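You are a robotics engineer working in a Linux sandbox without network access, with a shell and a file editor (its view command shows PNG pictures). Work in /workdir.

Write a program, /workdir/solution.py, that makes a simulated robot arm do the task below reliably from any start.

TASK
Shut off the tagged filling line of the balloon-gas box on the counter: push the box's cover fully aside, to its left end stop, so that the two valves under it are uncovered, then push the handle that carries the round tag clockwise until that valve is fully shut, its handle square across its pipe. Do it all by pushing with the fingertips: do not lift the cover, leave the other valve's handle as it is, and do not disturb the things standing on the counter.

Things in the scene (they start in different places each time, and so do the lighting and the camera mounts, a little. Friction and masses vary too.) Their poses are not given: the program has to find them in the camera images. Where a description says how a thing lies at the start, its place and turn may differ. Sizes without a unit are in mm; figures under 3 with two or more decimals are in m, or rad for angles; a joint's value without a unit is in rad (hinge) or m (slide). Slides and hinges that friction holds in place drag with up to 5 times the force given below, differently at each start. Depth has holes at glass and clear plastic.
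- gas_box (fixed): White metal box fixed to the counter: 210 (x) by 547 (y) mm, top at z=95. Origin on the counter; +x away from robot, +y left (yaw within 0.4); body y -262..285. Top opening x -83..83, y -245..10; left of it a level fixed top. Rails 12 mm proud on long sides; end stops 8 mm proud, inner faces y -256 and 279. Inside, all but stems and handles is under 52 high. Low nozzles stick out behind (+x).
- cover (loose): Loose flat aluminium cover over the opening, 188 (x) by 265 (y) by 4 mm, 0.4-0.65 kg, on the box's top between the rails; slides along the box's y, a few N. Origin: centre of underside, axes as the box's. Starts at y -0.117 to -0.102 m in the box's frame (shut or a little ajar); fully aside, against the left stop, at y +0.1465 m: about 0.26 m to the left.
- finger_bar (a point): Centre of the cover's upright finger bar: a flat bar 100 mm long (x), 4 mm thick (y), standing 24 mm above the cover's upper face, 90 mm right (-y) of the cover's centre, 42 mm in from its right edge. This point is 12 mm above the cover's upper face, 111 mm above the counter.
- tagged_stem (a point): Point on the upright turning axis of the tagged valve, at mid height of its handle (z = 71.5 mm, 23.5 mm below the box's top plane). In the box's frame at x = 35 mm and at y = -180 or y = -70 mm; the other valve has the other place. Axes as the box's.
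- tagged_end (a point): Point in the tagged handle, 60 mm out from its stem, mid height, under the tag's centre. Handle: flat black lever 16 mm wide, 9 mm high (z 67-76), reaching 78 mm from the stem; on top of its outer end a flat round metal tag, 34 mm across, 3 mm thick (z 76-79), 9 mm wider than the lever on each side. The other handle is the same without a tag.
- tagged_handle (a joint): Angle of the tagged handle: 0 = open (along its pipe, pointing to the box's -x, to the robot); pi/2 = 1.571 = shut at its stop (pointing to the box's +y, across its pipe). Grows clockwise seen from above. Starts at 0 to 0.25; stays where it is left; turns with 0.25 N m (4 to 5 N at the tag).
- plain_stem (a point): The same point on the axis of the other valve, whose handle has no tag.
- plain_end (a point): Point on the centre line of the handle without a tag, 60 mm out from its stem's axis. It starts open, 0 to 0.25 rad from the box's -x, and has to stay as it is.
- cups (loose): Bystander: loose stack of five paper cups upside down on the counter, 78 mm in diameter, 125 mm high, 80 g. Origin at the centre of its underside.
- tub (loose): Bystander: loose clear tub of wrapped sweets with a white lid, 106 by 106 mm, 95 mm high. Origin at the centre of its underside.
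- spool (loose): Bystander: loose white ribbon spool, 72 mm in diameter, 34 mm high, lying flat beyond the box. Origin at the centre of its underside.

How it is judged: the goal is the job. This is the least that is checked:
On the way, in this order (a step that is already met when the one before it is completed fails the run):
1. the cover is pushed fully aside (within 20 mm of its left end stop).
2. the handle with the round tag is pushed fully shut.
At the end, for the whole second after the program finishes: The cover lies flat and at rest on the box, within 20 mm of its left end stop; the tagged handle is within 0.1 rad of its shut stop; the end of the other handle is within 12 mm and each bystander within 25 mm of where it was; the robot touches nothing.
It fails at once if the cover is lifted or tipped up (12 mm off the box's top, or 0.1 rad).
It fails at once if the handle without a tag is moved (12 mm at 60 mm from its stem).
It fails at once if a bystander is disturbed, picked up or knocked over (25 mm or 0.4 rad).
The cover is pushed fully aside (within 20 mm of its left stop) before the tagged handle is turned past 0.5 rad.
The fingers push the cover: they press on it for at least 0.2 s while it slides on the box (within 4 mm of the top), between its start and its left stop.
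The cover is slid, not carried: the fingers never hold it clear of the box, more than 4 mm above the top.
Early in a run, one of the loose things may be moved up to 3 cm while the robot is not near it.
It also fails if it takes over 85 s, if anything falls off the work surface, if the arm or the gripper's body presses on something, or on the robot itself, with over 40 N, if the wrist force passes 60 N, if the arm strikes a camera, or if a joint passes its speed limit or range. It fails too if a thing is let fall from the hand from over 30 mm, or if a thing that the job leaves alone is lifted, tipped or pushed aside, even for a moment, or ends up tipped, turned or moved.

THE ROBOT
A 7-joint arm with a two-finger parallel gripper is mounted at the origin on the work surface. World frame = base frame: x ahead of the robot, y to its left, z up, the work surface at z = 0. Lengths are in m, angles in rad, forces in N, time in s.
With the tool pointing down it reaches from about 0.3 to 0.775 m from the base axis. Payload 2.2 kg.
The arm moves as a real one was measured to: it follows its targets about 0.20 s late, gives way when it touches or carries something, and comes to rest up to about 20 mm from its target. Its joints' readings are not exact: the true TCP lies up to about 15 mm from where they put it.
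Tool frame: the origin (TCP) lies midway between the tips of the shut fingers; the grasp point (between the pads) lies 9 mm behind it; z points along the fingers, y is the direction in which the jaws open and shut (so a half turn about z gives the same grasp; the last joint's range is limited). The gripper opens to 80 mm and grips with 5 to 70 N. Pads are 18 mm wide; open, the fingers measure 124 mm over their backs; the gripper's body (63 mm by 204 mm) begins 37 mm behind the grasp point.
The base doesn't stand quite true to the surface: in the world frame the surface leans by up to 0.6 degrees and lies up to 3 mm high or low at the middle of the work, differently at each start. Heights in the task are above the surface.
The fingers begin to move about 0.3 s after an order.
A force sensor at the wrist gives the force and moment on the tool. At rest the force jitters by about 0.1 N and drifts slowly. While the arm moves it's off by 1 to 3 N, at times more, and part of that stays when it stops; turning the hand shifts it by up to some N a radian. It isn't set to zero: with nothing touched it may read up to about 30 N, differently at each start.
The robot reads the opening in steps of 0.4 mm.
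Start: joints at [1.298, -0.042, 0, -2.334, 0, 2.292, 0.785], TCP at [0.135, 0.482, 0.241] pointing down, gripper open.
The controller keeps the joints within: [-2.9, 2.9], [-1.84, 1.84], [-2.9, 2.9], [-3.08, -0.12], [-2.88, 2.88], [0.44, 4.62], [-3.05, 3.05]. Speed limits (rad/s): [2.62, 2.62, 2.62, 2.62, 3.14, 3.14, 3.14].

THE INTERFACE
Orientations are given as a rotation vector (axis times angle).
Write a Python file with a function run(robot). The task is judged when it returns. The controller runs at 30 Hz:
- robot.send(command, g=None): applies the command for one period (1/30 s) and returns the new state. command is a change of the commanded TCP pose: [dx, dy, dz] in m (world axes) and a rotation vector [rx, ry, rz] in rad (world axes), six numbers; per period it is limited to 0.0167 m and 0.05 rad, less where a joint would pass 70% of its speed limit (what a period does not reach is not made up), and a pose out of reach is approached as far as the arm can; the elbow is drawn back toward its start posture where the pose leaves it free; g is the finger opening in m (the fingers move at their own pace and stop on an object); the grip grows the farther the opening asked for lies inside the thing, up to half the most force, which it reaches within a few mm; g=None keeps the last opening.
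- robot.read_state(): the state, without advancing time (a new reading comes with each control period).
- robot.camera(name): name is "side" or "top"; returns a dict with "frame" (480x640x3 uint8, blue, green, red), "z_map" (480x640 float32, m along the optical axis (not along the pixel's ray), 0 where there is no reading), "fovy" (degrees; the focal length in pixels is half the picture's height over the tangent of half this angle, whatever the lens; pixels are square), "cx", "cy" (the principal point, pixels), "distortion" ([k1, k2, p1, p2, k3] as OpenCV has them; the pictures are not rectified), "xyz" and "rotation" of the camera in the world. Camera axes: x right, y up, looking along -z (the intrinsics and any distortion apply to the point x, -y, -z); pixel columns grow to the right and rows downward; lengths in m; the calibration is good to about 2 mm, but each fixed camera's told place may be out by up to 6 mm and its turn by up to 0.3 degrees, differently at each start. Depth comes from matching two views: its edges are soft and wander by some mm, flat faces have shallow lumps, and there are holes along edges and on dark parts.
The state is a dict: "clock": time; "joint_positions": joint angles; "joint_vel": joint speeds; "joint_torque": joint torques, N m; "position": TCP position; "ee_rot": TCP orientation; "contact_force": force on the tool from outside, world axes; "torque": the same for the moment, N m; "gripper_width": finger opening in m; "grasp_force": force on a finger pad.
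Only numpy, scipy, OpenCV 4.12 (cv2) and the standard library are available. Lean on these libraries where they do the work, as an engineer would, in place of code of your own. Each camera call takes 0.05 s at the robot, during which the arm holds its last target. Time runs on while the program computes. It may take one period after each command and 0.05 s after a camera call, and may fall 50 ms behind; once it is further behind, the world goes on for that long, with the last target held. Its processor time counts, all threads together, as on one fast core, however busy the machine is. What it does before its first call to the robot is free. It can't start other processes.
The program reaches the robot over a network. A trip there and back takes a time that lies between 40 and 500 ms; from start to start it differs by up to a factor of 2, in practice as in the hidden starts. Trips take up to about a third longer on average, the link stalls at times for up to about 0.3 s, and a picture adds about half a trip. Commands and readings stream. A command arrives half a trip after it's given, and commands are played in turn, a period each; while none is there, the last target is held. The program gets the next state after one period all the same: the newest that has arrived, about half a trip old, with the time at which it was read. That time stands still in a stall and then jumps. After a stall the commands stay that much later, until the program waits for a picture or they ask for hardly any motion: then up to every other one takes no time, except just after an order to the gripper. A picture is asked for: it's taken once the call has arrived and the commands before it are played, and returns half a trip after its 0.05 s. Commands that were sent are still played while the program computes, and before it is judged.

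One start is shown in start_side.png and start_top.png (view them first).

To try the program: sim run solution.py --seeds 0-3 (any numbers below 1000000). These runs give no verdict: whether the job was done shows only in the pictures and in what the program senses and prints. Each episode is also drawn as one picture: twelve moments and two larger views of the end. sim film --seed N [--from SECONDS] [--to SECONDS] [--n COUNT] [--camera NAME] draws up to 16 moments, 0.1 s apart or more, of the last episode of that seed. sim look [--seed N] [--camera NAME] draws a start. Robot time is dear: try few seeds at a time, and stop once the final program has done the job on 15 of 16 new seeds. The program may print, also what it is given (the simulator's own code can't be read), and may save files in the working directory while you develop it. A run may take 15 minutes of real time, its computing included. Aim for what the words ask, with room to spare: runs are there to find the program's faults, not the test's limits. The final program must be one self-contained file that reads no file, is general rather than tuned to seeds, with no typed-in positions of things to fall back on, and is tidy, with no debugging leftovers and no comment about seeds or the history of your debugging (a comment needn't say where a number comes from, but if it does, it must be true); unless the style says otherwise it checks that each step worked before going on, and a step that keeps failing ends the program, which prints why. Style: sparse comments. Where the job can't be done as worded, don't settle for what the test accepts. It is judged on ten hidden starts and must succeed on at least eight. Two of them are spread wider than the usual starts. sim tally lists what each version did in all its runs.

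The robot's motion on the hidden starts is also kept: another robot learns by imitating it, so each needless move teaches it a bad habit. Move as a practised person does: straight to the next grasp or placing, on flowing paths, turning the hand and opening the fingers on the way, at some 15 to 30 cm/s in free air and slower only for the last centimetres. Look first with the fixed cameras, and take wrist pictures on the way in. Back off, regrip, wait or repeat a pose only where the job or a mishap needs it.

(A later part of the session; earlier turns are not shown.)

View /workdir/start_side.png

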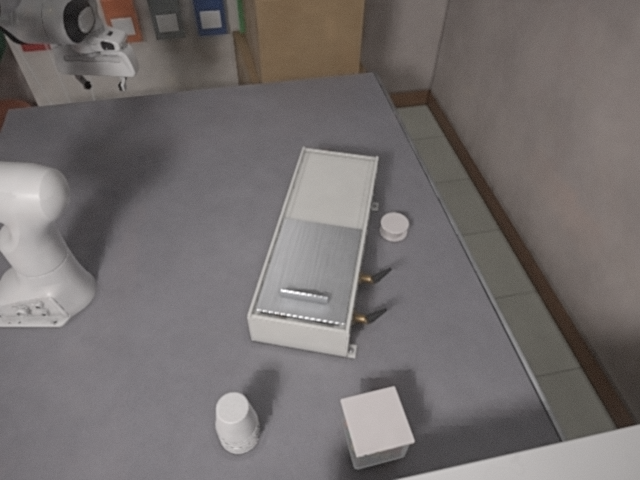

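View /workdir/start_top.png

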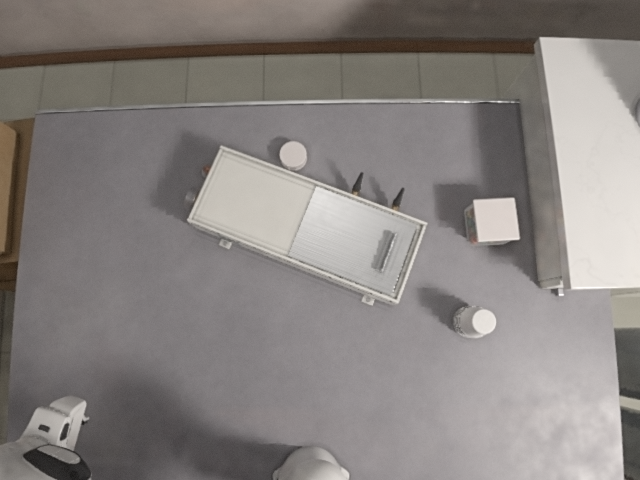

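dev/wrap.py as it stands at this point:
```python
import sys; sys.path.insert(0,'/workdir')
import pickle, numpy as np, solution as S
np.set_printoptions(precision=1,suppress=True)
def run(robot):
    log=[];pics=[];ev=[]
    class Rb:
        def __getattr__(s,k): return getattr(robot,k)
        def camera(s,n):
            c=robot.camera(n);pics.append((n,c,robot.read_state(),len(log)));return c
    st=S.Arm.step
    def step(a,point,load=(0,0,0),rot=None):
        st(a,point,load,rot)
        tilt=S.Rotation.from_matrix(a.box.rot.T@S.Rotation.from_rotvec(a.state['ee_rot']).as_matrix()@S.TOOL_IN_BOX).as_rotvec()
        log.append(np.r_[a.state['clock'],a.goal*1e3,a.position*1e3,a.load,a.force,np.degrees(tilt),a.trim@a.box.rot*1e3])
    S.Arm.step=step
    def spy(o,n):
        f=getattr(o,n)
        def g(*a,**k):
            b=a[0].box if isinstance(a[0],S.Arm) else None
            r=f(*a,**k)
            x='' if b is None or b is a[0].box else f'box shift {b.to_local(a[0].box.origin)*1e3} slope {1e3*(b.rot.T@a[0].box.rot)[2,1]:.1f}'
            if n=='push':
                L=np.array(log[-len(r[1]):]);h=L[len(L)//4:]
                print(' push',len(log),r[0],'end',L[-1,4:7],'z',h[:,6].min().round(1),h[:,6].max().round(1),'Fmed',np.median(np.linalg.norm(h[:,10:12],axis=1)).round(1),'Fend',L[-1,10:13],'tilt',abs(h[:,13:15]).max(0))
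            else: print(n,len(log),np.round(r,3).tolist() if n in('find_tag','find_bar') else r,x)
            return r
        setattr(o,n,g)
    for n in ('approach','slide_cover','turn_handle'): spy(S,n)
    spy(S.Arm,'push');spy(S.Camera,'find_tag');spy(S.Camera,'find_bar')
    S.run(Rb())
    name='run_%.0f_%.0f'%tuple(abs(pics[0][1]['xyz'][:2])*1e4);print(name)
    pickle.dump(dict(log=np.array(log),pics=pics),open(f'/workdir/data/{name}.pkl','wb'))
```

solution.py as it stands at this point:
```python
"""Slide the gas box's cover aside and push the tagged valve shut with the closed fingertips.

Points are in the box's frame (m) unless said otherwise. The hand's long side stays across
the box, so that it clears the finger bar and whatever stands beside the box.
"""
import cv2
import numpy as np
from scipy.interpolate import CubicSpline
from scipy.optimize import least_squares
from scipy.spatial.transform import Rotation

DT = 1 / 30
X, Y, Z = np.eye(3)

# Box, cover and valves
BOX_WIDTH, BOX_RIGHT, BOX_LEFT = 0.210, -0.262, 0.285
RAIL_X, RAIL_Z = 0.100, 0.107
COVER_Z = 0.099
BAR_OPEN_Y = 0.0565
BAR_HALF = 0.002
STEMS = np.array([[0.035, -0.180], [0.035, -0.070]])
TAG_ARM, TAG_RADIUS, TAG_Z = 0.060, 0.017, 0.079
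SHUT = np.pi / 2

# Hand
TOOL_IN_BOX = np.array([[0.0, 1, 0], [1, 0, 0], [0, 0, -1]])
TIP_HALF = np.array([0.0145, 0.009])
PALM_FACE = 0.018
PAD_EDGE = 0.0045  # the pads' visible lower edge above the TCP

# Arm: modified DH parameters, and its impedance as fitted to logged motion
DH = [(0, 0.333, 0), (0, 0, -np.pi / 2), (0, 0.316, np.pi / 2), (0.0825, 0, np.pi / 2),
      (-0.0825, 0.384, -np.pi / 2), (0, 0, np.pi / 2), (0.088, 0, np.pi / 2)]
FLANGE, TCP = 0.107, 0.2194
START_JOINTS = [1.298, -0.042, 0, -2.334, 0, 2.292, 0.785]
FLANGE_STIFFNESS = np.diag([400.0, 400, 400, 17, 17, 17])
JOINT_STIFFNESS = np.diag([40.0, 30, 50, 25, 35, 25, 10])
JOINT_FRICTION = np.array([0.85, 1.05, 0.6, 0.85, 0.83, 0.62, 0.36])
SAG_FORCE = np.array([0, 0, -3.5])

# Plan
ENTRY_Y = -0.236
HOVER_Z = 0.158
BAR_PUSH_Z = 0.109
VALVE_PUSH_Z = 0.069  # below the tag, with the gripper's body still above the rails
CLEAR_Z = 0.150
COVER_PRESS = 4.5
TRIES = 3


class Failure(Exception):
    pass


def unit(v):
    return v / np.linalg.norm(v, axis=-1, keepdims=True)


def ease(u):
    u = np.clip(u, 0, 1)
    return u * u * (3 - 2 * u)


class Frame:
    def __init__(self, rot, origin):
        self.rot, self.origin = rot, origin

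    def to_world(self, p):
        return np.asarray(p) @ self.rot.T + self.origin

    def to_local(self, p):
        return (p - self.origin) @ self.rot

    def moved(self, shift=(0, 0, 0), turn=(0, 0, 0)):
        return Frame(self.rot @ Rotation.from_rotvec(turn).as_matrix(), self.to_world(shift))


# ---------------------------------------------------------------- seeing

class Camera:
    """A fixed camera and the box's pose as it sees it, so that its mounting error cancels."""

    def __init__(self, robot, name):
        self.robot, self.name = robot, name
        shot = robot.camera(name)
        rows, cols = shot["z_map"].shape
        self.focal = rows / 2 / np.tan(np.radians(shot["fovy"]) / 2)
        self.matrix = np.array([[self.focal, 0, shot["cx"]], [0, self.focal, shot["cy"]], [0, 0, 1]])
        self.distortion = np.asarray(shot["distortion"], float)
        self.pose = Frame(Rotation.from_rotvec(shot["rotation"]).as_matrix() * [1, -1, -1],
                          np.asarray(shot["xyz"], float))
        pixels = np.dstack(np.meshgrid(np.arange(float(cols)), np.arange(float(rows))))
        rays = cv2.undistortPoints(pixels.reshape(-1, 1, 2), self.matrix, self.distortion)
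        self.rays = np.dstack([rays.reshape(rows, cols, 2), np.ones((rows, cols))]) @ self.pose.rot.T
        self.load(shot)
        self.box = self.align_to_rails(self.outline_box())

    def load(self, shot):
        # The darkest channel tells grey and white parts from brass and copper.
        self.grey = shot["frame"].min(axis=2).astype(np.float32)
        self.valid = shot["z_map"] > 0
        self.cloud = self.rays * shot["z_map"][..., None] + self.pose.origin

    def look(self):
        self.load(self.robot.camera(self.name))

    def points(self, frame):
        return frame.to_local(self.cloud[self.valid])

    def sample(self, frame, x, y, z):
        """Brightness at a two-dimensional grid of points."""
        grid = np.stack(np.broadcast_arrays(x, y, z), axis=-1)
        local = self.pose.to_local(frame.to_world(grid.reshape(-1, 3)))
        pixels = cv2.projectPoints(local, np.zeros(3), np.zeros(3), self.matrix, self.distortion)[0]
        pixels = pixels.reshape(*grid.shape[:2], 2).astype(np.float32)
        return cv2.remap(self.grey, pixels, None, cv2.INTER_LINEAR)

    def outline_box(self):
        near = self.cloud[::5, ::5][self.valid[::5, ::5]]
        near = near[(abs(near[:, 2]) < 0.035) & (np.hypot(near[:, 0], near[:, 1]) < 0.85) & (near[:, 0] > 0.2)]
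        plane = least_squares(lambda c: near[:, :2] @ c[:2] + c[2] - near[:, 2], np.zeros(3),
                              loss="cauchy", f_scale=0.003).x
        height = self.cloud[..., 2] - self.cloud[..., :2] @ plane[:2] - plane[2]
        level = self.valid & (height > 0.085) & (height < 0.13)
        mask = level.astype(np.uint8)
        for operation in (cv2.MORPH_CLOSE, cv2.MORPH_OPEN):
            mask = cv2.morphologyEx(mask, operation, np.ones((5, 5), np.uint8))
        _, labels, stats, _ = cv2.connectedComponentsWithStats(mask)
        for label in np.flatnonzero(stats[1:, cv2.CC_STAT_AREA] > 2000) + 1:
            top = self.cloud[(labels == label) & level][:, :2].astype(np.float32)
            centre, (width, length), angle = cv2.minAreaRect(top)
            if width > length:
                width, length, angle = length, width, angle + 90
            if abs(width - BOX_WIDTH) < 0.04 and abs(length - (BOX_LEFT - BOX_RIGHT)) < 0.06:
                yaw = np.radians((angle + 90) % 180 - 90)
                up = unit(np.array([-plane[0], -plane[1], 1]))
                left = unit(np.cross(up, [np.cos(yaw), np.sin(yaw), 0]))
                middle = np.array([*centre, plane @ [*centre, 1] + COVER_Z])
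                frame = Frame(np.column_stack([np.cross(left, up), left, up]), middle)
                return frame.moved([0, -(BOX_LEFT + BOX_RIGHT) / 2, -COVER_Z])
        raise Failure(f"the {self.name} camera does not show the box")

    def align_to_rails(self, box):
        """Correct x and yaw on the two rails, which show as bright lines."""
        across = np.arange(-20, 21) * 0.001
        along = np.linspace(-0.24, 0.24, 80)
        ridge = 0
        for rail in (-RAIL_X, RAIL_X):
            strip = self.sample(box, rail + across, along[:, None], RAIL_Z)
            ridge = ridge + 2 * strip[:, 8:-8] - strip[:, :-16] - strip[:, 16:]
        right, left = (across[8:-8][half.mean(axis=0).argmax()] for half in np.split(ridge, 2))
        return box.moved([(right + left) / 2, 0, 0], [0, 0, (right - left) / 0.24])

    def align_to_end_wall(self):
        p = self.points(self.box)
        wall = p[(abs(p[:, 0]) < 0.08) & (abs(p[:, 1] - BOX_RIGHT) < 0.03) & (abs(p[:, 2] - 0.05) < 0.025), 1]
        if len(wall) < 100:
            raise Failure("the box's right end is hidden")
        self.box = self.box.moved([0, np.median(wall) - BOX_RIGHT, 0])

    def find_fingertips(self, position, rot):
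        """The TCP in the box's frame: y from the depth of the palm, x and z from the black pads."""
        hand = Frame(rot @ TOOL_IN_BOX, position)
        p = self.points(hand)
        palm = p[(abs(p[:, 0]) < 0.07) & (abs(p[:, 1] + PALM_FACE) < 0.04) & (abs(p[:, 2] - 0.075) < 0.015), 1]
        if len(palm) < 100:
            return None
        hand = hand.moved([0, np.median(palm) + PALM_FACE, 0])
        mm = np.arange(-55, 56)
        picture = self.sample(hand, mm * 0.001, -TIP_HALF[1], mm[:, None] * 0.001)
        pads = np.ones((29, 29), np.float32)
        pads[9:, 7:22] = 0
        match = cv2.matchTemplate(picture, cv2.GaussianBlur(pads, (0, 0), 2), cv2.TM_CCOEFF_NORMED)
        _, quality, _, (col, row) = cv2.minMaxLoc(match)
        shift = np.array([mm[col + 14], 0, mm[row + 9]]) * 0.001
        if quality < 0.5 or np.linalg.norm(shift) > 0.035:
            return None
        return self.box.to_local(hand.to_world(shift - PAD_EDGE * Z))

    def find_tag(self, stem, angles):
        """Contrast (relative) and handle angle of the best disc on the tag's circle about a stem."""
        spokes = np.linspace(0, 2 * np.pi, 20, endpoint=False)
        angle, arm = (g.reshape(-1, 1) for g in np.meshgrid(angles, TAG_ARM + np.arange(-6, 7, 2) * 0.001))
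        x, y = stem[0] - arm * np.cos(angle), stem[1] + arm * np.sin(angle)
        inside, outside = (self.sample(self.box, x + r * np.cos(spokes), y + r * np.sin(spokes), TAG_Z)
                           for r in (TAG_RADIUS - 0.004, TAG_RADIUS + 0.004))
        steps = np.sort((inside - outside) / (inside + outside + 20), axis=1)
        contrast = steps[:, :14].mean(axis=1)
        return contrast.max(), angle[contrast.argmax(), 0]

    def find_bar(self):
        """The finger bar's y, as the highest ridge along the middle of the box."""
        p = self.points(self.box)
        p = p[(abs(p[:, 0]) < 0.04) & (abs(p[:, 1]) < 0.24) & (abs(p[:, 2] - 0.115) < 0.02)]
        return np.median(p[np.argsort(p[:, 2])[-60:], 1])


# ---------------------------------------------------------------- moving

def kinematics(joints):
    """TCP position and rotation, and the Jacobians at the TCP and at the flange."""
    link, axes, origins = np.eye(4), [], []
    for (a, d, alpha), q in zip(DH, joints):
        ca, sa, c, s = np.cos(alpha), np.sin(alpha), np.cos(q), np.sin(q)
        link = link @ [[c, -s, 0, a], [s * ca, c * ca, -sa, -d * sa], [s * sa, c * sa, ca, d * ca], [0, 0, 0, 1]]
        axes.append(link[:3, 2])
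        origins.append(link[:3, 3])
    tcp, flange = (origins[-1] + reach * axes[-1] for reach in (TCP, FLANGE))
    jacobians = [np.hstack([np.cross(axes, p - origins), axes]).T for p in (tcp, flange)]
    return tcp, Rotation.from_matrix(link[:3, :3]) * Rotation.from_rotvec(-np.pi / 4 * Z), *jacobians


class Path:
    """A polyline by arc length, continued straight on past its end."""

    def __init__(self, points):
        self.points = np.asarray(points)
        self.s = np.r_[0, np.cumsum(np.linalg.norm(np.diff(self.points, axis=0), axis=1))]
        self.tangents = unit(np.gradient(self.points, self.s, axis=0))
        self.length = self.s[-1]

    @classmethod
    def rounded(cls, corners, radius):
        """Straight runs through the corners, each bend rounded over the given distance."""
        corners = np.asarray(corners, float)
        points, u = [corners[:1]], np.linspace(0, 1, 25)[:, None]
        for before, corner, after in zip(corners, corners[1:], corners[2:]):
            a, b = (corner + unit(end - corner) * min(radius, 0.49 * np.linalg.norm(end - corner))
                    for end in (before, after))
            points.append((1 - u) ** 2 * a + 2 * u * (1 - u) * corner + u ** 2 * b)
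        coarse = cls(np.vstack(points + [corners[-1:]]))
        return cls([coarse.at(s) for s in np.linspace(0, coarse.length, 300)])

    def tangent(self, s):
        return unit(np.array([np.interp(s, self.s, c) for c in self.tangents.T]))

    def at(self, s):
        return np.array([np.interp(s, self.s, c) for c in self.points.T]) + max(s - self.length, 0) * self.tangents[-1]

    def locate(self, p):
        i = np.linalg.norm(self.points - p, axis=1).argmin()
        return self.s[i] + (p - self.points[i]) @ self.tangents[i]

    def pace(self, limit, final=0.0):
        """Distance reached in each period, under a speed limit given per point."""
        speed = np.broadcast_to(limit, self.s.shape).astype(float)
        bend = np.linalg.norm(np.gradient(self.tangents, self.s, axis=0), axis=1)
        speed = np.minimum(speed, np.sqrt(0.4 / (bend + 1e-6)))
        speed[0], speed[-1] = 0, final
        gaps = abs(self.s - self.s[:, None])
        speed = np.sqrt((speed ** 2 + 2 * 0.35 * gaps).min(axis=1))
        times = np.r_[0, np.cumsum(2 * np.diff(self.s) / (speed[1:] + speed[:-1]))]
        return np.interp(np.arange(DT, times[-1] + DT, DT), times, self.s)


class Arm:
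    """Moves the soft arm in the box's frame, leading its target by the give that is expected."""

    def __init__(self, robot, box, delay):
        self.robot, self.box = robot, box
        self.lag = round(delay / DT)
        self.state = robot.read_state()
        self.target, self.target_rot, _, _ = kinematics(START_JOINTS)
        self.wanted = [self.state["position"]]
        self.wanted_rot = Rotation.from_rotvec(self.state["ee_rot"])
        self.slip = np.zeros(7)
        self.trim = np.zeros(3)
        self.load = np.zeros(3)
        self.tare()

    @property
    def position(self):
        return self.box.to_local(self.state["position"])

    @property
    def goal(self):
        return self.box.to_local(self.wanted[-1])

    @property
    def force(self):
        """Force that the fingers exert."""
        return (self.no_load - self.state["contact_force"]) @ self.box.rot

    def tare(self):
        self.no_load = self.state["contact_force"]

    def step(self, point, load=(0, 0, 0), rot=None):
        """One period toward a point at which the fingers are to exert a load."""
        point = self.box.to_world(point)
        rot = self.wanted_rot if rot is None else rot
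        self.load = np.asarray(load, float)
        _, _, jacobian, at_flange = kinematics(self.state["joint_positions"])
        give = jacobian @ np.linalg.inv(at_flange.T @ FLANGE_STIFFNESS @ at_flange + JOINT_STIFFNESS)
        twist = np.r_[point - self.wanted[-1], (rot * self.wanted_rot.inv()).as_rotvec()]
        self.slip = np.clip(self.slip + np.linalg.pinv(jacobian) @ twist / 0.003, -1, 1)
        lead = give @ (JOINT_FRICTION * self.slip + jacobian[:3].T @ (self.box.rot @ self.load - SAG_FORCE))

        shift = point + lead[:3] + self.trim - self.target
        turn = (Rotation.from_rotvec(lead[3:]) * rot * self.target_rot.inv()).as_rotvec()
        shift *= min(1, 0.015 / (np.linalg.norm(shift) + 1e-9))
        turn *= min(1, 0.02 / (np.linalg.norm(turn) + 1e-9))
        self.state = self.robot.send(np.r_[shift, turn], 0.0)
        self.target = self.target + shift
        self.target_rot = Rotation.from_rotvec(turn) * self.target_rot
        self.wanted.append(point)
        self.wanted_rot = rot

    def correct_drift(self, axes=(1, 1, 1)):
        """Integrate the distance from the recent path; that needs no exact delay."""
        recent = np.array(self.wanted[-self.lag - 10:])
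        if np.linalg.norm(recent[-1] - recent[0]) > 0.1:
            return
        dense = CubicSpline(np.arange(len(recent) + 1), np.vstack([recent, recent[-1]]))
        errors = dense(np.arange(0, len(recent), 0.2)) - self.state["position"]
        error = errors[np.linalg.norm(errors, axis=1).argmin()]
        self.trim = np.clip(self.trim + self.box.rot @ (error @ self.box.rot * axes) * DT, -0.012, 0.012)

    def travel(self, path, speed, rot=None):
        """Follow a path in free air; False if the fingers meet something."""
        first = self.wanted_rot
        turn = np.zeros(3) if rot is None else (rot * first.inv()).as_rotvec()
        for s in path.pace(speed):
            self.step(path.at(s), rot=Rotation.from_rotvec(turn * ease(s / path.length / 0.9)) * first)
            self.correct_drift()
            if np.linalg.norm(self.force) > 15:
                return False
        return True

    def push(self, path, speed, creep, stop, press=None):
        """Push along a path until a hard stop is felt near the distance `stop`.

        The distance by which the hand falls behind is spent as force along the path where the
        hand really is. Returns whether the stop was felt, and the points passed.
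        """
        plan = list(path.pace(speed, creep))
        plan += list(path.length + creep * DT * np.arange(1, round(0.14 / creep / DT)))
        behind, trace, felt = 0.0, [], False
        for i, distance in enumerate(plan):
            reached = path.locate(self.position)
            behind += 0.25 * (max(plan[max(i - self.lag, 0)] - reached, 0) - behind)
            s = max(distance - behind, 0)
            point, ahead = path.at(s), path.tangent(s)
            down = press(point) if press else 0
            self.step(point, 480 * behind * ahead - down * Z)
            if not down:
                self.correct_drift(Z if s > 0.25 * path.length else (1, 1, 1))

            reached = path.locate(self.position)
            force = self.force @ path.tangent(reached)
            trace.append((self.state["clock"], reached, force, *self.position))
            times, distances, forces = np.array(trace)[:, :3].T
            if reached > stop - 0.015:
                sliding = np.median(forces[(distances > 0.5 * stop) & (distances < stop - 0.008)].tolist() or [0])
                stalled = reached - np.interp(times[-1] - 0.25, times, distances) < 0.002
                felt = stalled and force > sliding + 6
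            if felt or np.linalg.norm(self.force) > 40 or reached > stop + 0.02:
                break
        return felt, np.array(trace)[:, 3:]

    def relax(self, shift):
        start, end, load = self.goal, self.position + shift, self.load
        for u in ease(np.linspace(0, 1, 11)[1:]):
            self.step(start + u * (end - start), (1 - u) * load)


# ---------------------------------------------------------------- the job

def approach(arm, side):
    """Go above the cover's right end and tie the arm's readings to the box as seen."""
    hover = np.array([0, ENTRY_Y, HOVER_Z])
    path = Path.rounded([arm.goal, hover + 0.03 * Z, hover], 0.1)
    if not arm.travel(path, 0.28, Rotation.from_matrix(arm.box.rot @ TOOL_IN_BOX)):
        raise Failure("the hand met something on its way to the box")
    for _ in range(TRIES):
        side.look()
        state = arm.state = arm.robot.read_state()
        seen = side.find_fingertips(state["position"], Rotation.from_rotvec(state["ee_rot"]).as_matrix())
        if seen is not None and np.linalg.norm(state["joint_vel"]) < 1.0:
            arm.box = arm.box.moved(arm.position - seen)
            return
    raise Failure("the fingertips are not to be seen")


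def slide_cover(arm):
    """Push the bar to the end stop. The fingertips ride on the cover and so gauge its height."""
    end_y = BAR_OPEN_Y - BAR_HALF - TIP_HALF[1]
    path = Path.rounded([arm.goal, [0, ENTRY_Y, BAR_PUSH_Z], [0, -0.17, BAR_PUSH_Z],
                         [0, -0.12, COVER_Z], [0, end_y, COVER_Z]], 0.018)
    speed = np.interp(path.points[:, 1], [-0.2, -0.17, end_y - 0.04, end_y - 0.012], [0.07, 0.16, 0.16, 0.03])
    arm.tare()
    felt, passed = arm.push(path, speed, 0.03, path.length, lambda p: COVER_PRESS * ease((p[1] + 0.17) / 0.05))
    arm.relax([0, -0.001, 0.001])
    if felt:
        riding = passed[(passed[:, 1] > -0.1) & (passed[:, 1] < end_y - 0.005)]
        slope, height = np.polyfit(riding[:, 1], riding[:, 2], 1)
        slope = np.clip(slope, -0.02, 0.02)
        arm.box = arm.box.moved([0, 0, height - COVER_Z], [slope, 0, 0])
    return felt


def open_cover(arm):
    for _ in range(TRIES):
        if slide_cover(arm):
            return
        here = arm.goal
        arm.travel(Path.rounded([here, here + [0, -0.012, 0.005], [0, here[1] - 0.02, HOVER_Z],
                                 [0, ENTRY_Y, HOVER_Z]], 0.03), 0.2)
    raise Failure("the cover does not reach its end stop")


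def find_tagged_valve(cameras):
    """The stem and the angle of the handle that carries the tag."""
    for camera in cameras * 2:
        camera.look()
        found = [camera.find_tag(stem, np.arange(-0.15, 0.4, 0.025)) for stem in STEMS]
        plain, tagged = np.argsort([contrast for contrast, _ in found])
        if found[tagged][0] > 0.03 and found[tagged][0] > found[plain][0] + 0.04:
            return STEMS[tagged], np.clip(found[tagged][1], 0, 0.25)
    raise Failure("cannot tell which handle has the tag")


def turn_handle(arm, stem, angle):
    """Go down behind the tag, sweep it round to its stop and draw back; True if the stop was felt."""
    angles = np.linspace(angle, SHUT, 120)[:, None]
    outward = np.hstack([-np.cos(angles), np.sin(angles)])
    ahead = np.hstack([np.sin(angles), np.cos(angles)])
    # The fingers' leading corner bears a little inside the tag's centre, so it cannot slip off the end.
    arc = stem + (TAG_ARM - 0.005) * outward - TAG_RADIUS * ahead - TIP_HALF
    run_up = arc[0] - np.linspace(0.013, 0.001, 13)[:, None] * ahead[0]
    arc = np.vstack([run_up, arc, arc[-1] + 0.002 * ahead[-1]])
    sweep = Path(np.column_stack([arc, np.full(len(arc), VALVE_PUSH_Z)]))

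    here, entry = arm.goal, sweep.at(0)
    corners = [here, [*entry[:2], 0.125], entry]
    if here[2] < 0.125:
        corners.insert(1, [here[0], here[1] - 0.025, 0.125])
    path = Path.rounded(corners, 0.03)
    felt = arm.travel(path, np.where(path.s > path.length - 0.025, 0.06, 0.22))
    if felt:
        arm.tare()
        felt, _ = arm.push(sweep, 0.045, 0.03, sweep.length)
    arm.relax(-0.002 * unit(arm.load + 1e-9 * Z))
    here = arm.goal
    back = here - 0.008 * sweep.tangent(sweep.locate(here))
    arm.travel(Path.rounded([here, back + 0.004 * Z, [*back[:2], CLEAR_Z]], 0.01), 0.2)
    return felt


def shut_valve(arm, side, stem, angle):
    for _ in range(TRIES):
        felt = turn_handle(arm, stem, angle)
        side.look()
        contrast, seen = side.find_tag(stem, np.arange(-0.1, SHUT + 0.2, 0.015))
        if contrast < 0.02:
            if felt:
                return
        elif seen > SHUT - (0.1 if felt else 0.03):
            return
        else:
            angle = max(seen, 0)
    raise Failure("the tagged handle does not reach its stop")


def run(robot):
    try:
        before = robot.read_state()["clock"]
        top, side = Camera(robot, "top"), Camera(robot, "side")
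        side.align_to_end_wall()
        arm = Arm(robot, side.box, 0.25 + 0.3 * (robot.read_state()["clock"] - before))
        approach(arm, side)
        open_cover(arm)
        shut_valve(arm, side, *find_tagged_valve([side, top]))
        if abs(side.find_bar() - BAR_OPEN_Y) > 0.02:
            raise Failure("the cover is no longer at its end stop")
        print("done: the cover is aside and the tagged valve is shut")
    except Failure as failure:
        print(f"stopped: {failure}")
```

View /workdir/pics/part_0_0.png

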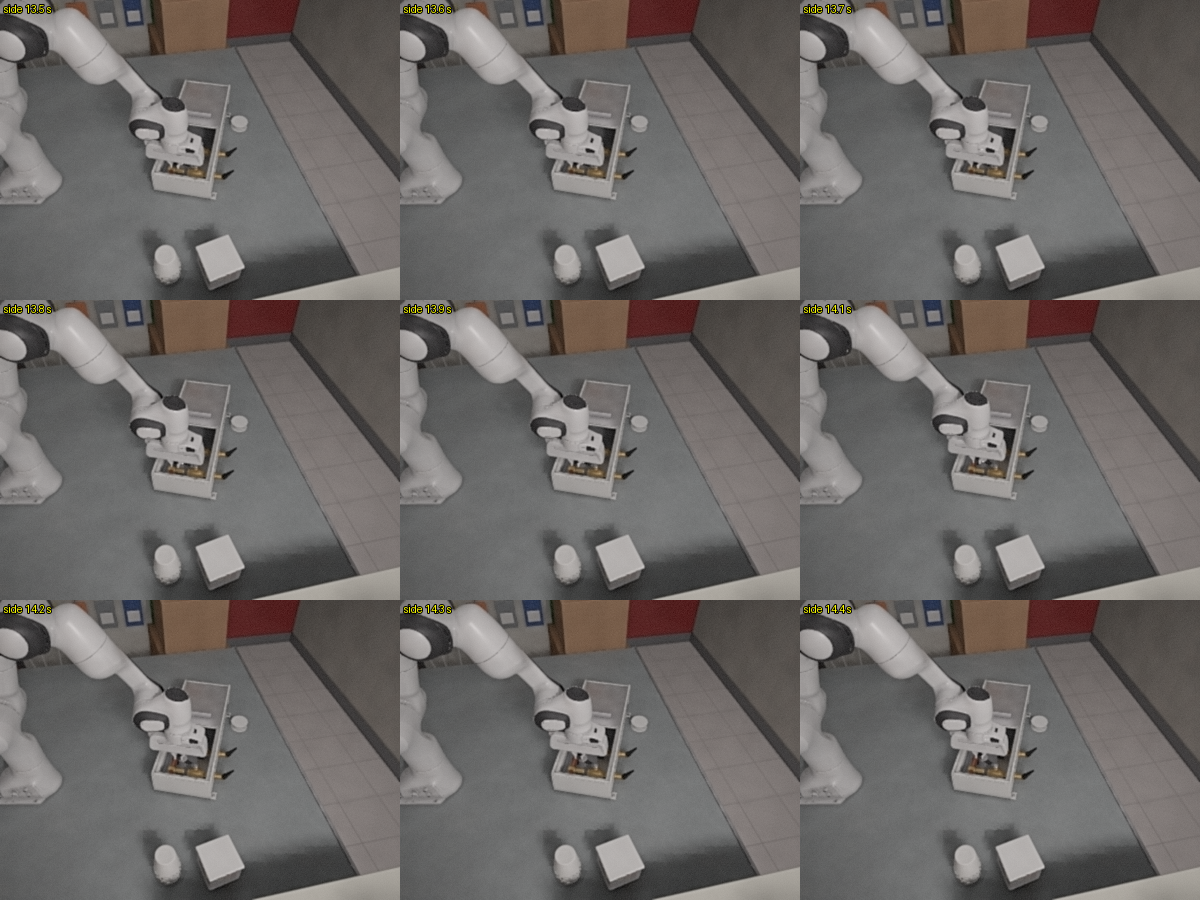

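```bash
cd /workdir; python3 - <<'E'
s=open('solution.py').read()
def rep(a,b):
    global s
    assert s.count(a)==1,a
    s=s.replace(a,b)
def cut(a,b,new):
    global s
    i=s.index(a);j=s.index(b,i);s=s[:i]+new+s[j:]
cut('Points are in','"""\nimport','Points are in the box\'s frame (m) unless said otherwise.\n')
rep("TIP_HALF = np.array([0.0145, 0.009])","TIP_HALF = 0.009")
s=s.replace("TIP_HALF[1]","TIP_HALF")
rep("VALVE_PUSH_Z = 0.069","VALVE_PUSH_Z = 0.065")
rep("CLEAR_Z = 0.150","CLEAR_Z = 0.165")
cut("    def find_bar","\n# ------","")
rep("turn *= min(1, 0.02 /","turn *= min(1, 0.045 /")
rep("* axes) * DT, -0.012, 0.012)","* axes) * 0.5 * DT, -0.008, 0.008)")
cut("    def travel","    def relax",'''    def attitude(self, turn=0.0, lean=0.0):
        """Fingers down, the hand turned clockwise and its outer end raised by the given angles."""
        tilt = Rotation.from_euler("ZY", [-turn, lean]).as_matrix()
        return Rotation.from_matrix(self.box.rot @ tilt @ TOOL_IN_BOX)

    def travel(self, path, speed, rot=None, limit=15):
        """Follow a path in free air; False if the fingers meet something."""
        first = self.wanted_rot
        turn = np.zeros(3) if rot is None else (rot * first.inv()).as_rotvec()
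        for s in path.pace(speed):
            self.step(path.at(s), rot=Rotation.from_rotvec(turn * ease(s / path.length / 0.9)) * first)
            self.correct_drift()
            if np.linalg.norm(self.force) > limit:
                return False
        return True

    def push(self, path, speed, guide):
        """Push along a path until a hard stop is felt near its end.

        guide(s) gives the pushing direction, the downward force and the hand's attitude. The distance
        by which the hand falls behind is spent as force at the place where it really is.
        Returns whether the stop was felt, and the points passed.
        """
        plan = np.r_[path.pace(speed, CREEP), path.length + np.arange(0, 0.14, CREEP * DT)[1:]]
        behind, reached, trace, felt = 0.0, 0.0, [], False
        for i, distance in enumerate(plan):
            behind += 0.25 * (max(plan[max(i - self.lag, 0)] - reached, 0) - behind)
            s = max(distance - behind, 0)
            ahead, down, rot = guide(s)
            self.step(path.at(s), STIFFNESS * behind * ahead - down * Z, rot)
            if not down:
                self.correct_drift(Z)

            reached = path.locate(self.position)
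            trace.append((self.state["clock"], reached, self.force @ guide(reached)[0], *self.position))
            times, distances, forces = np.array(trace)[:, :3].T
            force = np.median(forces[-3:])
            if reached > path.length - 0.015:
                sliding = np.median(forces[distances > 0.5 * path.length][:15])
                stalled = reached - np.interp(times[-1] - 0.25, times, distances) < 0.002
                felt = stalled and force > sliding + 6
            ridden_up = reached > 0.2 * path.length and self.position[2] > path.at(reached)[2] + 0.013 and not down
            if felt or ridden_up or force > 38 or reached > path.length + 0.02:
                break
        return felt, np.array(trace)[:, 3:]

    def settle(self):
        for _ in range(10):
            self.step(self.goal)

''')
rep("SAG_FORCE =","STIFFNESS = 480.0\nSAG_FORCE =")
rep("TRIES = 3","CREEP = 0.03\nTRIES = 3")
rep("Rotation.from_matrix(arm.box.rot @ TOOL_IN_BOX)","arm.attitude()")
rep("    for _ in range(TRIES):\n        side.look()\n        state","    for _ in range(TRIES):\n        arm.settle()\n        side.look()\n        state")
rep(" and np.linalg.norm(state[\"joint_vel\"]) < 1.0","")
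rep("0.16, 0.16, 0.03])","0.16, 0.16, CREEP])")
rep("arm.push(path, speed, 0.03, path.length, lambda p: COVER_PRESS * ease((p[1] + 0.17) / 0.05))",
    "arm.push(path, speed, lambda s: (Y, COVER_PRESS * ease((path.at(s)[1] + 0.17) / 0.05), None))")
cut("def turn_handle","def shut_valve",'''def turn_handle(arm, stem, angle):
    """Go down behind the tag, sweep it round to its stop and draw back; True if the stop was felt.

    The hand turns with the handle, which keeps the flat side of the fingers on the thin tag.
    It leans so that its body clears the near rail and, at the left valve, the finger bar.
    """
    angles = np.linspace(angle, SHUT, 120)
    outward = np.column_stack([-np.cos(angles), np.sin(angles)])
    ahead = np.column_stack([np.sin(angles), np.cos(angles)])
    arc = stem + (TAG_ARM - 0.002) * outward - (TAG_RADIUS + TIP_HALF) * ahead
    run_up = arc[0] - np.linspace(0.012, 0.001, 12)[:, None] * ahead[0]
    line = np.vstack([run_up, arc, arc[-1] + np.outer([0.0005, 0.001], ahead[-1])])
    sweep = Path(np.column_stack([line, np.full(len(line), VALVE_PUSH_Z)]))
    last_lean = BAR_LEAN if BAR_OPEN_Y - arc[-1, 1] < 0.13 else RAIL_LEAN

    def guide(s):
        turn = np.interp(s, sweep.s[len(run_up):][:len(angles)], angles)
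        lean = RAIL_LEAN + (last_lean - RAIL_LEAN) * ease((turn - 0.3) / 0.9)
        return np.array([np.sin(turn), np.cos(turn), 0]), 0, arm.attitude(turn, lean)

    here, entry = arm.goal, sweep.at(0)
    corners = [here, [*entry[:2], 0.125], entry]
    if here[2] < 0.125:
        corners.insert(1, [here[0], here[1] - 0.025, 0.125])
    path = Path.rounded(corners, 0.03)
    felt = arm.travel(path, np.where(path.s > path.length - 0.025, 0.06, 0.22), guide(0)[2])
    if felt:
        arm.tare()
        felt, _ = arm.push(sweep, 0.045, guide)
    away = -guide(sweep.locate(arm.position))[0]
    arm.relax(0.002 * away)
    here = arm.goal
    x, y, z = here + 0.008 * away
    out_of_view = [x, stem[1] + TAG_ARM + 0.08, CLEAR_Z]
    arm.travel(Path.rounded([here, [x, y, z + 0.008], [x, y, CLEAR_Z - 0.015], out_of_view], 0.04), 0.22, limit=np.inf)
    return felt


''')
rep("CREEP = 0.03\n","RAIL_LEAN, BAR_LEAN = np.radians([4, 15])\nCREEP = 0.03\n")
cut("        if abs(side.find_bar","        print(","")
open('solution.py','w').write(s)
w=open('dev/wrap.py').read()
w=w.replace(";spy(S.Camera,'find_bar')","").replace("S.Rotation.from_matrix(a.box.rot.T@S.Rotation.from_rotvec(a.state['ee_rot']).as_matrix()@S.TOOL_IN_BOX).as_rotvec()","S.Rotation.from_matrix(a.box.rot.T@S.Rotation.from_rotvec(a.state['ee_rot']).as_matrix()@S.TOOL_IN_BOX).as_euler('ZYX')").replace("abs(h[:,13:15]).max(0)","L[-1,13:16],'Fz',h[:,12].min().round(1)").replace("a.trim@a.box.rot*1e3","a.trim@a.box.rot*1e3,a.state['torque']@a.box.rot*10")
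open('dev/wrap.py','w').write(w)
E
sim run dev/wrap.py --seeds 0-1
```

```text
seed 0: ran (20.82 s, 0.17 s of it while the program computed)
  peaks (forces smoothed over 0.04 s; joint_speed as a share of its limit): {'wrist_N': 22.21, 'joint_speed': 0.27}
  printed:
    approach 118 None box shift [ 7.  -2.8  6.4] slope 0.0
     push 248 True end [ -1.1  45.9 100.8] z 99.7 116.1 Fmed 2.2 Fend [ 2.2  8.8 -5.9] tilt [-0.1  0.5 -0.7] Fz -19.1
    slide_cover 258 True box shift [0.  0.  1.5] slope 4.8
    find_tag 258 [0.296, 0.15] 
    find_tag 258 [0.035, -0.125] 
     push 447 True end [  11.1 -121.2   67.5] z 66.2 67.5 Fmed 6.2 Fend [ 9.6  6.1 -4.9] tilt [-89.6   4.2  -1.6] Fz -7.8
    turn_handle 512 True 
    find_tag 512 [0.322, 1.565] 
    done: the cover is aside and the tagged valve is shut
    run_3495_370
seed 1: ran (20.74 s, 0.15 s of it while the program computed)
  peaks (forces smoothed over 0.04 s; joint_speed as a share of its limit): {'wrist_N': 22.4, 'joint_speed': 0.34}
  printed:
    approach 119 None box shift [ 3.9 -2.9  9.5] slope -0.0
     push 248 True end [  0.1  45.2 102.9] z 102.8 113.7 Fmed 1.9 Fend [ 2.3  8.7 -8.8] tilt [-0.2  0.  -0.4] Fz -16.0
    slide_cover 258 True box shift [ 0.  -0.   3.8] slope 0.1
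    find_tag 258 [0.0, 0.325] 
    find_tag 258 [0.112, 0.05] 
     push 439 True end [  9.9 -10.7  66. ] z 64.6 66.0 Fmed 15.9 Fend [22.4  2.2 -0.5] tilt [-89.5  14.6  -0.9] Fz -1.3
    turn_handle 504 True 
    find_tag 504 [0.08, 1.58] 
    done: the cover is aside and the tagged valve is shut
    run_3420_190
seed 0 drawn, picture: /workdir/pics/film_13_0.png
seed 1 drawn, picture: /workdir/pics/film_13_1.png
2 run
```

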